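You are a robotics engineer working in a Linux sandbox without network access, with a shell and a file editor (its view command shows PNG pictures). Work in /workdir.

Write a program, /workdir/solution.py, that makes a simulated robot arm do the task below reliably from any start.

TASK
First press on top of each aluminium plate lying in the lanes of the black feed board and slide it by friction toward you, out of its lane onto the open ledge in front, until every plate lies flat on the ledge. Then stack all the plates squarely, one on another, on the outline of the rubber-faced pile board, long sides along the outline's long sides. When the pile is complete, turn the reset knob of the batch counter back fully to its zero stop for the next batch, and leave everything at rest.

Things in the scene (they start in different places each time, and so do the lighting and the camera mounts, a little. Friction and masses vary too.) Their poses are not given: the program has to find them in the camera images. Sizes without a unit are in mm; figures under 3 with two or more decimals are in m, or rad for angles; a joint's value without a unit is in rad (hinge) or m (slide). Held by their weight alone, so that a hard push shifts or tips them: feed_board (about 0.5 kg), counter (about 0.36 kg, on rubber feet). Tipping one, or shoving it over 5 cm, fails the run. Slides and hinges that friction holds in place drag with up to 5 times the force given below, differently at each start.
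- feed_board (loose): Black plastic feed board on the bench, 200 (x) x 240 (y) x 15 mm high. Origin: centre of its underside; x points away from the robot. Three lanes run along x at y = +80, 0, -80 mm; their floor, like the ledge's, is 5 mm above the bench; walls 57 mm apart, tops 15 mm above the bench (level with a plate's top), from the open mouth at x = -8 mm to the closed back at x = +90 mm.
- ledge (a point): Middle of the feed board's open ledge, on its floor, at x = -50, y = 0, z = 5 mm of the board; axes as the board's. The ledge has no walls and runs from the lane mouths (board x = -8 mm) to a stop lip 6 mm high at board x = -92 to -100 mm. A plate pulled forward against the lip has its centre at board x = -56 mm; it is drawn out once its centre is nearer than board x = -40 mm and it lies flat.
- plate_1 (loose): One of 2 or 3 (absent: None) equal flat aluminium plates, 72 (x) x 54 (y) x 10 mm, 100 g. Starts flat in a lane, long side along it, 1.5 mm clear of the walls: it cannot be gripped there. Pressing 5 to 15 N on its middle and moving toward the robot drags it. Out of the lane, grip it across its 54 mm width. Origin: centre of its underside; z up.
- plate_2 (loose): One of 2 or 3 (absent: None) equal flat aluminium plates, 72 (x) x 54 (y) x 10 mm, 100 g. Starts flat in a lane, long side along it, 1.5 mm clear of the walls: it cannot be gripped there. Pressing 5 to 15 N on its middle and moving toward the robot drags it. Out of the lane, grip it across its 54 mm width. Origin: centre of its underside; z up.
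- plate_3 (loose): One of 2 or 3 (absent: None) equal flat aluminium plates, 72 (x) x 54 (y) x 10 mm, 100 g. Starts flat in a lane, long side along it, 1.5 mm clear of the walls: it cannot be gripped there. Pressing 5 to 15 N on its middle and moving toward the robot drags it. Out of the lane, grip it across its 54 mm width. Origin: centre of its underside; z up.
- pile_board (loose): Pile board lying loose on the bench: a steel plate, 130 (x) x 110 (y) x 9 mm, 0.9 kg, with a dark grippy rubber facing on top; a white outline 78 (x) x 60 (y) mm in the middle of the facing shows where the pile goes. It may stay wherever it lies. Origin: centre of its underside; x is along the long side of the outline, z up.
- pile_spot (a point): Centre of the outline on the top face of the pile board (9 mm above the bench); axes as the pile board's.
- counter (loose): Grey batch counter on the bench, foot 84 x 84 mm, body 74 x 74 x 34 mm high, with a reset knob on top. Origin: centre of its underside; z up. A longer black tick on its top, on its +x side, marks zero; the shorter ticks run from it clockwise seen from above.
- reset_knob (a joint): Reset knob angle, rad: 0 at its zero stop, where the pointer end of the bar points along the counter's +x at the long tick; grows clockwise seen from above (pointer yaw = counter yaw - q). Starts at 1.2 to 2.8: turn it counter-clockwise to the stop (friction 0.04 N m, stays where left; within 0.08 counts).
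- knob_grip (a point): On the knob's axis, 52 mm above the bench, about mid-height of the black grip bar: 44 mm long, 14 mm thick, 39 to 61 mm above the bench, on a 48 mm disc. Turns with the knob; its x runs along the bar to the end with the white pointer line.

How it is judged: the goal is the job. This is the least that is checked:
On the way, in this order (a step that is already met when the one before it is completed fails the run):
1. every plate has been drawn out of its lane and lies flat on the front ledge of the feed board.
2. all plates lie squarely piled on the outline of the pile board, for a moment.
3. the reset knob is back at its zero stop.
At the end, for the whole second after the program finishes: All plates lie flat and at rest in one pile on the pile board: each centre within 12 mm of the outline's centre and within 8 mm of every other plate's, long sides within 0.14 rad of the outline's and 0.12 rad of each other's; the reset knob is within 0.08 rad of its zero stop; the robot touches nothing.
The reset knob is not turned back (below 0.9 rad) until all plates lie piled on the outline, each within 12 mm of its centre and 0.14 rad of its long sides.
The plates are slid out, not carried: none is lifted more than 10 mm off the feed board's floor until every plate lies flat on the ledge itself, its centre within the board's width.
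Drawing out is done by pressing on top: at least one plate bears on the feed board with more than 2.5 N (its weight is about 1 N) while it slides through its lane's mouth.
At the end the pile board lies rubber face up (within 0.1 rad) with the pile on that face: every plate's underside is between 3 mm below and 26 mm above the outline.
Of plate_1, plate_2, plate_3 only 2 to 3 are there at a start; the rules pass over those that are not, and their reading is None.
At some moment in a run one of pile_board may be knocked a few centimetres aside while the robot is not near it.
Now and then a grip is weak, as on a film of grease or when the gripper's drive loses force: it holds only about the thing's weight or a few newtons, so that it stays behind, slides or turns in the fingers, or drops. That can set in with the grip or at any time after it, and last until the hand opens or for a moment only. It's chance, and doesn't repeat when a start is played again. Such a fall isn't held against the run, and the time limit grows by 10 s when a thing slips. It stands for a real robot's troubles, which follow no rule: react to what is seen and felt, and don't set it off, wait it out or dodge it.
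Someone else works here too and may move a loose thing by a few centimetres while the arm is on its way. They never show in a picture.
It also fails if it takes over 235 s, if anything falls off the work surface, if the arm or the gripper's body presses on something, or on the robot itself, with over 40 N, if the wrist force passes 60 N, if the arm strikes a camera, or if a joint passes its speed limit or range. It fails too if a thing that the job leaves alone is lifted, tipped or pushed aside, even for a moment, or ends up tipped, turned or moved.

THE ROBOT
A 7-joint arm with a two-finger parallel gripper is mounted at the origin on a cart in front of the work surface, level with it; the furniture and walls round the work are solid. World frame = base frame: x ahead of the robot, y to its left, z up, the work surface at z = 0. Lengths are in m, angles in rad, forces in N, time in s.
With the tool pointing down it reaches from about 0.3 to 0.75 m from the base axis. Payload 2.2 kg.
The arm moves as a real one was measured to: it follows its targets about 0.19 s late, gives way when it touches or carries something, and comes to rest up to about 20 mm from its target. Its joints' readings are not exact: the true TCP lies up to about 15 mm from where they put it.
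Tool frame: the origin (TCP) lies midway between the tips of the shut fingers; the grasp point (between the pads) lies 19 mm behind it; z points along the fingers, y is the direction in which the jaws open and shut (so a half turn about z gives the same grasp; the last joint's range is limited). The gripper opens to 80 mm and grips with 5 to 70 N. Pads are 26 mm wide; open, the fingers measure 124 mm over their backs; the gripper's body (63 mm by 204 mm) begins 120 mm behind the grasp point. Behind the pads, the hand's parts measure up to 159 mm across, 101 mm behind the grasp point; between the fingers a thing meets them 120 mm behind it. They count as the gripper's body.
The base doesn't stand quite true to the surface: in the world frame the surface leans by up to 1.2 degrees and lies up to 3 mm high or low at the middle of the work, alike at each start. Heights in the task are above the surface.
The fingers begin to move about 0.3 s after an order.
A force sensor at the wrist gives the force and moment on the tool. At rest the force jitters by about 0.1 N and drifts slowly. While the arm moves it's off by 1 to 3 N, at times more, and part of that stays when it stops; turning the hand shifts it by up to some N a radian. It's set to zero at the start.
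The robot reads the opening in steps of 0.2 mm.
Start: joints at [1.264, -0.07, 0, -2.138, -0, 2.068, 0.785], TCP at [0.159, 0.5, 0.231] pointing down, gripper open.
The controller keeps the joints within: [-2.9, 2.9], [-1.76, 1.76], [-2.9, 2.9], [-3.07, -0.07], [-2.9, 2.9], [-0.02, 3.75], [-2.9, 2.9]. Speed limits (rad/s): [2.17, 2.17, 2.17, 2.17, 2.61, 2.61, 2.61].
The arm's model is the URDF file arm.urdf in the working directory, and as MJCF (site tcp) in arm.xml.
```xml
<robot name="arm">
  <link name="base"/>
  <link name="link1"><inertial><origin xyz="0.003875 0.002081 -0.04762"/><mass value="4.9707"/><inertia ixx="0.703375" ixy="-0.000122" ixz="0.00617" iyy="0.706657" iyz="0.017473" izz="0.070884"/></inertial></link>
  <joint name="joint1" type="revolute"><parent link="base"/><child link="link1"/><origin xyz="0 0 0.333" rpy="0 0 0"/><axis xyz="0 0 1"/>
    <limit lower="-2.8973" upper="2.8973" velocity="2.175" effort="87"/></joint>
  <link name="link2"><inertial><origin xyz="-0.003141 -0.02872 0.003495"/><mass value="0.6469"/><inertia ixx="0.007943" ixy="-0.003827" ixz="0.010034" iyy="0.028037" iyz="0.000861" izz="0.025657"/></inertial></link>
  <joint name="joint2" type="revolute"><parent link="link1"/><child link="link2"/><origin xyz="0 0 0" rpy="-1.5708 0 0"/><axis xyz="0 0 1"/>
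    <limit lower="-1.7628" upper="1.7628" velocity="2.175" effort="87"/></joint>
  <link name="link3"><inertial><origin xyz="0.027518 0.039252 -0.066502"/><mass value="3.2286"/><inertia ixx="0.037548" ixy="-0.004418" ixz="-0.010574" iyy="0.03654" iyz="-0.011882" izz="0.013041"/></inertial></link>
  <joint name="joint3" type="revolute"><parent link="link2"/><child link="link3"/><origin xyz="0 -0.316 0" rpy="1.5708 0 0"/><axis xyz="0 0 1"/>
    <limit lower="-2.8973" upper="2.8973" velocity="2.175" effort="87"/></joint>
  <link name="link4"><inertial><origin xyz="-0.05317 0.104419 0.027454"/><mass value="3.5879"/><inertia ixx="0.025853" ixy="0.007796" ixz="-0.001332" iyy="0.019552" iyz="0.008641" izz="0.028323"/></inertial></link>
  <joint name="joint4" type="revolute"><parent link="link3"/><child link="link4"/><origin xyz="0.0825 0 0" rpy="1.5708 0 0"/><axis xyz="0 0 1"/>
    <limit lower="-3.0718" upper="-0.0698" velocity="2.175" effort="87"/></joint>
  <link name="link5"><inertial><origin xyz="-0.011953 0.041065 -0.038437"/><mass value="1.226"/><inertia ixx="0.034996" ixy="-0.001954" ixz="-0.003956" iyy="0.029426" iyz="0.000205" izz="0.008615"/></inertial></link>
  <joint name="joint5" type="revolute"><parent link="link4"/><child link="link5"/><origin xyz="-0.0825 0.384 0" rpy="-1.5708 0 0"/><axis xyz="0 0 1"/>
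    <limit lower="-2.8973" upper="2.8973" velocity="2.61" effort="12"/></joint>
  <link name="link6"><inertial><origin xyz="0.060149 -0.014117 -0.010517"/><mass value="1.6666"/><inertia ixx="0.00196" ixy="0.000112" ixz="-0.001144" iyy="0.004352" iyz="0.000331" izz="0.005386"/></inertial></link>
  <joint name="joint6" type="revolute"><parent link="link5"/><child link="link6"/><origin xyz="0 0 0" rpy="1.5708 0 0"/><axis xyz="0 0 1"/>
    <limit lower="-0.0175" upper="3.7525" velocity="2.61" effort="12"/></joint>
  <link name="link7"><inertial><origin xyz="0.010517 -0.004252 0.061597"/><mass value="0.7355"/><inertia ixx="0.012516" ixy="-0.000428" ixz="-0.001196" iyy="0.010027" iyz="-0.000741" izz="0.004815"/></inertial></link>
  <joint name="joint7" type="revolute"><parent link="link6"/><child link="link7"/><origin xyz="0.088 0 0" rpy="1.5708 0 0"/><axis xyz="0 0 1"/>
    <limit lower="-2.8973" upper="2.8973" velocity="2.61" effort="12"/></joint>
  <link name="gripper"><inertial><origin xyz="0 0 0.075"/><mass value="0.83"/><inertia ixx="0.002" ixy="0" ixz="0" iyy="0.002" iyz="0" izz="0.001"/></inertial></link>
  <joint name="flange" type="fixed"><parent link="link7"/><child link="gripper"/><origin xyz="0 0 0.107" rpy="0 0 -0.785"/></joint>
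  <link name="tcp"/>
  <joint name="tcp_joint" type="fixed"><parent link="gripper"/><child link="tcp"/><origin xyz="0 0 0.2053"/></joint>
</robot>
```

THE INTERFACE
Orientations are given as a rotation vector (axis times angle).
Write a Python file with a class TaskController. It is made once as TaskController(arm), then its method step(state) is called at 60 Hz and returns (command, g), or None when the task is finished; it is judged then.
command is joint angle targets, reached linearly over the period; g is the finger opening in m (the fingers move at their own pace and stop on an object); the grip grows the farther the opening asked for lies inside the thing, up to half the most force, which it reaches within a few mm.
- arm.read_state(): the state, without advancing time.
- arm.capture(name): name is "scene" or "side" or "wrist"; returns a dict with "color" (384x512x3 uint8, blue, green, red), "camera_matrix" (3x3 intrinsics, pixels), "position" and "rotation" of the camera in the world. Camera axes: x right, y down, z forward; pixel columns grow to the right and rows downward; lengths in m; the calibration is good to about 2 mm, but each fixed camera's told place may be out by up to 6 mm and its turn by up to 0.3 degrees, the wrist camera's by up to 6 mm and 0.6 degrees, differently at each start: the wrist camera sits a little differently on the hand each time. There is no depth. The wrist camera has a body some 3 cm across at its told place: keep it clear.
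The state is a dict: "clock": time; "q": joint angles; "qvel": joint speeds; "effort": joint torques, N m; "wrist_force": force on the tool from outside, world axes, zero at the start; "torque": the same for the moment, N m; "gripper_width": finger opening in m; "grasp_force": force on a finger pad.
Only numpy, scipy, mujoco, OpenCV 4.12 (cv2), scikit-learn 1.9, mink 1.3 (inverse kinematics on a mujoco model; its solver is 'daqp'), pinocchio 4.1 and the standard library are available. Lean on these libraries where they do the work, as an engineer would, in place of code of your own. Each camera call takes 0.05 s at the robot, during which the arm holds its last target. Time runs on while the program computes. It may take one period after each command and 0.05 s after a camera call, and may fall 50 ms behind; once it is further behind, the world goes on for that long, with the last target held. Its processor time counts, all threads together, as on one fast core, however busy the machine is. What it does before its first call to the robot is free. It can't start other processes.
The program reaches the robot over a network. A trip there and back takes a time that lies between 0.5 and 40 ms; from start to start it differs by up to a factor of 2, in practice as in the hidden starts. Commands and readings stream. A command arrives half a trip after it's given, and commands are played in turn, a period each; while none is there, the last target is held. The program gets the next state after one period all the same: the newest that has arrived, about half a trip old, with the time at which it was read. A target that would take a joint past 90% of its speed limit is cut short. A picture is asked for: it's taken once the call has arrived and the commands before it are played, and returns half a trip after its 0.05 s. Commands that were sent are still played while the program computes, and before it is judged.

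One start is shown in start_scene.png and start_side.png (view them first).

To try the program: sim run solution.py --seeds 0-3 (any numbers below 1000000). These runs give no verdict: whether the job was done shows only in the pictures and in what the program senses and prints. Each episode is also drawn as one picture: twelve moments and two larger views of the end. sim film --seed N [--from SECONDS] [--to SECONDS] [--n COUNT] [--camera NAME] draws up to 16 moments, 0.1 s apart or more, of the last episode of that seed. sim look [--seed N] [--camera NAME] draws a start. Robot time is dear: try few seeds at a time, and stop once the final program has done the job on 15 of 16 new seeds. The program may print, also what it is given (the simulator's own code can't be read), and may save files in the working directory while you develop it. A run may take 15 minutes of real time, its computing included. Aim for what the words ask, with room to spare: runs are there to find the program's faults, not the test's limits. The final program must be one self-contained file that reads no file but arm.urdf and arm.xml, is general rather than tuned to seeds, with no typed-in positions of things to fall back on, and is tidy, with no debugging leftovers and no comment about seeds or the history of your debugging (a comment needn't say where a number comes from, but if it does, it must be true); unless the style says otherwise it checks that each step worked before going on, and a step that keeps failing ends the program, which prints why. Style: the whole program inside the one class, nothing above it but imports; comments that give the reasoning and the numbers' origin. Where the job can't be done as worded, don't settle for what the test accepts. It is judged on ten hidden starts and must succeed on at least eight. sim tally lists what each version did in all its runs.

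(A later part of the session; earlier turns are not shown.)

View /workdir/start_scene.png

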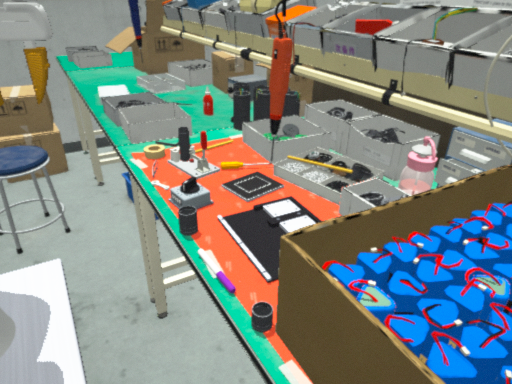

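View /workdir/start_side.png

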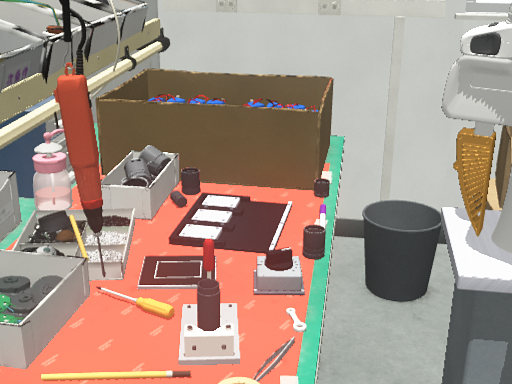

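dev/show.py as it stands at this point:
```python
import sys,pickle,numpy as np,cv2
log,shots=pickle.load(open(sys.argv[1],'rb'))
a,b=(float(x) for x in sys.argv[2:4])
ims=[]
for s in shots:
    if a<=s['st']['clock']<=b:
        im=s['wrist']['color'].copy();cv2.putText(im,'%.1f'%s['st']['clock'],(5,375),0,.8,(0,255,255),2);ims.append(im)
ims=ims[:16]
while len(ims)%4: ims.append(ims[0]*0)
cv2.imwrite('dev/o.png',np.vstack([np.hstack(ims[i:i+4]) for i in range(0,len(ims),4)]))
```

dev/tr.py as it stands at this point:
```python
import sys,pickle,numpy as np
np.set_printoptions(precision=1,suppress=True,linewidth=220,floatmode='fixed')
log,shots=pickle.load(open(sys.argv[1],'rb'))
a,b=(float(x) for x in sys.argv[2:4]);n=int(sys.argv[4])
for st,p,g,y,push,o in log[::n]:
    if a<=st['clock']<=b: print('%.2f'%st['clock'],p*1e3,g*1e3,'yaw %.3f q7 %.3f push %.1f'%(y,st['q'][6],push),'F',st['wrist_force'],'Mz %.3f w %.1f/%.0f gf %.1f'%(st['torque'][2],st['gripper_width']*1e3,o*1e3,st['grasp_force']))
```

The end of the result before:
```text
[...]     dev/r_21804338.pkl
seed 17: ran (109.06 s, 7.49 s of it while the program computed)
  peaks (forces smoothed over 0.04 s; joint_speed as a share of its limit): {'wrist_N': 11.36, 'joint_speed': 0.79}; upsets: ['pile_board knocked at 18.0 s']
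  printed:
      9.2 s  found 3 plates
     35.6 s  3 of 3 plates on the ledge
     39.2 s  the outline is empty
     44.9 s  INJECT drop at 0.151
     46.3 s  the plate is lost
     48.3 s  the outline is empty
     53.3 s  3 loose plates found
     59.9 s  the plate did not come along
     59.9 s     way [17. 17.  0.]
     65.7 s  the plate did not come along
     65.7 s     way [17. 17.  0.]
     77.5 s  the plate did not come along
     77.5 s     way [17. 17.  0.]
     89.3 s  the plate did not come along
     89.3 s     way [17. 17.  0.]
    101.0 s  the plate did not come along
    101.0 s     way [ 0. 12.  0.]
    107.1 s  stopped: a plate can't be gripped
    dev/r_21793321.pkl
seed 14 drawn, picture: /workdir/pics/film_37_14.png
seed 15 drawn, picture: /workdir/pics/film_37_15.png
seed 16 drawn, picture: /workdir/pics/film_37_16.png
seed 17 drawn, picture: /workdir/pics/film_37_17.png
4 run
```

```bash
cd /workdir; python dev/show.py dev/r_21866497.pkl 62 112; cp dev/o.png dev/o0.png; python dev/show.py dev/r_21804338.pkl 37 45; cp dev/o.png dev/o1.png; python dev/show.py dev/r_21793321.pkl 48 108;  python dev/tr.py dev/r_21793321.pkl 56 72 15
```

View /workdir/dev/o0.png

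View /workdir/dev/o1.png

View /workdir/dev/o.png

```text
56.16 [566.0 116.7  29.1] [565.9 116.2  28.9] yaw 0.001 q7 0.989 push 0.0 F [ 1.8 -1.1 -0.5] Mz 0.069 w 63.9/64 gf 0.0
56.41 [566.4 116.6  28.8] [565.9 116.2  28.7] yaw 0.001 q7 0.989 push 0.0 F [ 1.8 -0.6  0.2] Mz 0.070 w 63.9/64 gf 0.0
56.66 [566.2 116.3  28.0] [565.9 116.2  24.4] yaw 0.001 q7 0.988 push 0.0 F [ 1.7 -1.1  0.4] Mz 0.076 w 63.9/64 gf 0.0
56.91 [566.2 116.1  22.3] [565.9 116.2  19.4] yaw 0.001 q7 0.987 push 0.0 F [ 1.8 -0.6  0.1] Mz 0.066 w 63.9/64 gf 0.0
57.16 [566.2 115.6  16.9] [565.9 116.2  14.4] yaw 0.001 q7 0.987 push 0.0 F [ 1.6 -1.5  0.6] Mz 0.070 w 63.9/64 gf 0.2
57.41 [566.3 115.1  13.9] [565.9 116.2  13.9] yaw 0.001 q7 0.986 push 0.0 F [ 1.7 -1.1  0.3] Mz 0.067 w 63.9/40 gf 0.2
57.66 [566.3 115.1  13.9] [565.9 116.2  13.9] yaw 0.001 q7 0.986 push 0.0 F [ 1.9 -1.3  0.5] Mz 0.066 w 63.9/40 gf 0.2
57.91 [566.3 114.1  13.7] [565.9 116.2  13.9] yaw 0.001 q7 0.986 push 0.0 F [ 1.8 -2.8  1.4] Mz 0.056 w 50.7/40 gf 2.1
58.16 [567.0 113.7  16.5] [565.9 116.2  13.9] yaw 0.001 q7 0.986 push 0.0 F [ 2.0 -4.1  2.0] Mz 0.066 w 40.3/40 gf 5.0
58.41 [567.0 113.7  16.5] [565.9 116.2  13.9] yaw 0.001 q7 0.986 push 0.0 F [ 2.0 -4.4  2.6] Mz 0.065 w 40.0/64 gf 5.4
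58.66 [567.0 113.7  16.4] [565.9 116.2  13.9] yaw 0.001 q7 0.986 push 0.0 F [ 2.0 -2.6  1.3] Mz 0.060 w 41.7/64 gf 1.3
58.91 [564.1 119.0  11.8] [565.9 116.2  13.9] yaw 0.001 q7 0.986 push 0.0 F [ 1.8 -1.1  1.1] Mz 0.081 w 62.6/64 gf 0.6
59.16 [564.4 118.7  11.6] [565.9 116.2  14.1] yaw 0.001 q7 0.986 push 0.0 F [ 0.6 -0.9  1.8] Mz 0.108 w 63.9/64 gf 0.8
59.41 [565.8 118.9  15.6] [565.9 116.2  34.6] yaw 0.001 q7 0.986 push 0.0 F [ 2.1 -0.1 -1.2] Mz 0.073 w 63.9/64 gf 0.0
59.66 [568.3 118.6  50.5] [565.9 116.2  74.2] yaw 0.001 q7 0.986 push 0.0 F [ 2.3 -0.9  0.1] Mz 0.077 w 63.9/64 gf 0.0
59.91 [567.8 118.3  81.8] [565.9 116.2  85.7] yaw 0.001 q7 0.986 push 0.0 F [ 2.4 -0.9  0.8] Mz 0.069 w 63.9/64 gf 0.0
60.16 [564.8 117.6  83.8] [552.5 116.2  87.4] yaw 0.001 q7 0.986 push 0.0 F [ 3.1 -0.6 -0.1] Mz 0.076 w 63.9/64 gf 0.0
60.41 [540.6 116.4  87.6] [528.4 116.1  90.4] yaw 0.001 q7 0.994 push 0.0 F [ 1.6 -0.5  0.5] Mz 0.075 w 63.9/64 gf 0.0
60.66 [525.5 116.7  89.7] [525.9 116.1  90.7] yaw 0.001 q7 1.001 push 0.0 F [ 1.4 -0.8  0.1] Mz 0.071 w 63.9/64 gf 0.0
60.91 [525.7 116.7  89.9] [525.9 116.1  90.7] yaw 0.001 q7 1.001 push 0.0 F [ 1.8 -0.6 -0.0] Mz 0.074 w 63.9/64 gf 0.0
61.33 [525.7 116.8  90.4] [528.5 116.2  86.8] yaw -0.000 q7 1.002 push 0.0 F [ 1.6 -0.8  0.2] Mz 0.069 w 63.9/64 gf 0.0
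61.58 [533.3 117.0  78.1] [547.7 116.9  58.3] yaw -0.009 q7 1.003 push 0.0 F [ 1.1 -0.6  0.2] Mz 0.070 w 63.9/64 gf 0.0
61.83 [555.9 117.4  45.1] [564.9 117.4  32.8] yaw -0.016 q7 1.006 push 0.0 F [ 2.3  0.4 -0.3] Mz 0.067 w 63.9/64 gf 0.0
62.08 [565.3 117.7  31.6] [566.3 117.5  30.6] yaw -0.017 q7 1.007 push 0.0 F [ 1.9 -0.7 -0.0] Mz 0.076 w 63.9/64 gf 0.0
62.33 [565.4 117.7  31.4] [566.3 117.5  29.8] yaw -0.017 q7 1.007 push 0.0 F [ 1.8 -0.8  0.2] Mz 0.072 w 63.9/64 gf 0.0
62.58 [565.6 117.6  28.2] [566.3 117.5  25.1] yaw -0.017 q7 1.007 push 0.0 F [ 1.6 -0.8  0.1] Mz 0.079 w 63.9/64 gf 0.0
62.83 [565.9 117.6  22.8] [566.3 117.5  20.1] yaw -0.017 q7 1.007 push 0.0 F [ 2.1 -0.9  0.3] Mz 0.077 w 63.9/64 gf 0.0
63.08 [566.2 117.6  17.8] [566.3 117.5  15.6] yaw -0.017 q7 1.007 push 0.0 F [ 1.8 -0.8  0.6] Mz 0.074 w 63.9/64 gf 0.0
63.33 [566.5 117.6  15.6] [566.3 117.5  15.6] yaw -0.017 q7 1.007 push 0.0 F [ 1.8 -0.9  0.1] Mz 0.068 w 63.9/40 gf 0.0
63.58 [566.6 117.6  15.6] [566.3 117.5  15.6] yaw -0.017 q7 1.007 push 0.0 F [ 1.8 -0.9  0.2] Mz 0.079 w 63.9/40 gf 0.0
63.83 [566.6 116.9  15.5] [566.3 117.5  15.6] yaw -0.017 q7 1.007 push 0.0 F [ 0.8 -5.0  0.2] Mz 0.069 w 45.8/40 gf 2.5
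64.08 [567.4 114.5  16.3] [566.3 117.5  15.6] yaw -0.017 q7 1.007 push 0.0 F [ 0.7 -3.1  2.4] Mz 0.079 w 40.3/40 gf 5.9
64.33 [567.4 114.5  16.3] [566.3 117.5  15.6] yaw -0.017 q7 1.007 push 0.0 F [ 0.7 -3.2  2.6] Mz 0.079 w 40.0/64 gf 6.0
64.58 [567.0 116.1  16.1] [566.3 117.5  15.6] yaw -0.017 q7 1.007 push 0.0 F [ 1.7 -1.3  0.2] Mz 0.073 w 48.6/64 gf 0.0
64.83 [565.6 119.8  15.1] [566.3 117.5  15.6] yaw -0.017 q7 1.007 push 0.0 F [ 1.9 -0.7  0.1] Mz 0.075 w 63.7/64 gf 0.0
65.08 [565.6 119.8  15.0] [566.3 117.5  18.3] yaw -0.017 q7 1.007 push 0.0 F [ 1.9 -0.8  0.3] Mz 0.078 w 63.9/64 gf 0.0
65.33 [566.9 119.7  25.9] [566.3 117.5  49.3] yaw -0.017 q7 1.007 push 0.0 F [ 2.6 -1.3 -1.0] Mz 0.079 w 63.9/64 gf 0.0
65.58 [568.1 119.5  65.9] [566.3 117.5  82.1] yaw -0.017 q7 1.007 push 0.0 F [ 1.2 -1.1  1.0] Mz 0.067 w 63.9/64 gf 0.0
65.83 [567.4 119.3  84.5] [565.2 117.5  85.9] yaw -0.017 q7 1.007 push 0.0 F [ 1.9 -0.7  0.6] Mz 0.070 w 63.9/0 gf 0.0
66.08 [559.3 118.1  85.4] [543.5 117.9  88.6] yaw -0.017 q7 1.009 push 0.0 F [ 3.2 -1.0 -0.1] Mz 0.079 w 63.9/0 gf 0.0
66.33 [532.6 118.4  89.3] [526.5 118.2  90.7] yaw -0.017 q7 1.020 push 0.0 F [ 0.2 -1.3  0.6] Mz 0.078 w 44.1/0 gf 0.0
66.58 [526.0 118.5  90.2] [526.3 118.2  90.7] yaw -0.017 q7 1.023 push 0.0 F [ 2.0 -0.8  0.2] Mz 0.076 w 19.2/0 gf 0.0
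66.83 [526.2 118.5  90.3] [526.3 118.2  90.7] yaw -0.017 q7 1.023 push 0.0 F [ 2.0 -0.6  0.2] Mz 0.078 w 0.4/0 gf 0.0
67.23 [526.6 118.3  89.9] [534.1 118.3  80.1] yaw -0.017 q7 1.023 push 0.0 F [ 1.4 -1.0  0.9] Mz 0.075 w 0.4/0 gf 0.0
67.48 [541.9 118.8  68.2] [557.0 118.7  48.8] yaw -0.017 q7 1.020 push 0.0 F [ 1.6 -0.1  0.3] Mz 0.066 w 0.4/0 gf 0.0
67.73 [563.1 119.2  40.0] [567.4 118.9  34.6] yaw -0.017 q7 1.013 push 0.0 F [ 2.9 -1.2 -0.3] Mz 0.077 w 0.4/0 gf 0.0
67.98 [566.5 119.1  35.7] [567.4 118.9  34.6] yaw -0.017 q7 1.011 push 0.0 F [ 1.9 -0.8  0.2] Mz 0.073 w 0.4/0 gf 0.0
68.23 [566.6 119.0  34.9] [567.4 118.9  32.1] yaw -0.017 q7 1.010 push 0.0 F [ 2.0 -0.9  0.4] Mz 0.071 w 0.4/0 gf 0.0
68.48 [566.9 118.8  30.0] [567.4 118.9  27.1] yaw -0.017 q7 1.010 push 0.0 F [ 2.1 -0.8  0.4] Mz 0.068 w 0.4/0 gf 0.0
68.73 [567.2 118.8  24.8] [567.4 118.9  22.1] yaw -0.017 q7 1.009 push 0.0 F [ 1.6 -0.5  0.4] Mz 0.075 w 0.4/0 gf 0.0
68.98 [567.9 119.0  23.8] [567.4 118.9  21.6] yaw -0.017 q7 1.009 push 0.0 F [-0.0 -0.8  2.9] Mz 0.069 w 0.4/0 gf 1.7
69.23 [568.1 119.1  24.0] [567.4 118.9  23.8] yaw -0.017 q7 1.009 push 1.7 F [ 1.1 -0.6  1.6] Mz 0.069 w 0.4/0 gf 0.8
69.48 [567.7 119.0  23.7] [567.4 118.9  23.8] yaw -0.017 q7 1.009 push 6.9 F [ 2.6 -0.2  3.4] Mz 0.072 w 0.4/0 gf 1.5
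69.73 [567.2 118.9  23.3] [567.4 118.9  23.8] yaw -0.017 q7 1.008 push 8.7 F [ 3.2 -0.0  5.4] Mz 0.074 w 0.4/0 gf 2.5
69.98 [567.3 119.1  23.0] [573.0 124.5  23.8] yaw -0.017 q7 1.008 push 10.0 F [ 1.6 -1.2  8.6] Mz 0.079 w 0.4/0 gf 3.7
70.23 [573.8 128.5  19.4] [584.1 135.6  23.8] yaw -0.017 q7 1.020 push 9.8 F [-0.4 -1.2  8.0] Mz 0.071 w 0.4/0 gf 3.6
70.48 [578.2 134.5  17.0] [584.4 135.9  23.8] yaw -0.017 q7 1.028 push 10.2 F [-0.5 -0.8  8.5] Mz 0.074 w 0.4/0 gf 3.9
70.73 [578.4 134.6  16.9] [584.4 135.9  23.8] yaw -0.017 q7 1.029 push 9.7 F [-0.7 -0.8  8.9] Mz 0.076 w 0.4/0 gf 4.0
70.98 [581.1 135.4  17.4] [584.4 135.9  23.8] yaw -0.017 q7 1.030 push 0.0 F [ 1.3 -0.8  1.7] Mz 0.067 w 0.4/0 gf 0.8
71.23 [590.7 137.7  24.3] [584.4 135.9  41.1] yaw -0.017 q7 1.030 push 0.0 F [ 2.1 -0.6 -1.0] Mz 0.070 w 0.4/0 gf 0.0
71.48 [593.1 138.2  57.1] [584.4 135.9  76.5] yaw -0.017 q7 1.030 push 0.0 F [ 1.6 -1.2  0.6] Mz 0.072 w 0.4/0 gf 0.0
71.73 [592.1 138.0  84.3] [584.4 135.9  85.7] yaw -0.017 q7 1.030 push 0.0 F [ 1.9 -0.9  0.8] Mz 0.078 w 0.4/64 gf 0.0
71.98 [587.3 136.9  85.1] [568.7 135.6  87.6] yaw -0.017 q7 1.031 push 0.0 F [ 2.7 -0.7 -0.0] Mz 0.080 w 0.4/64 gf 0.0
```

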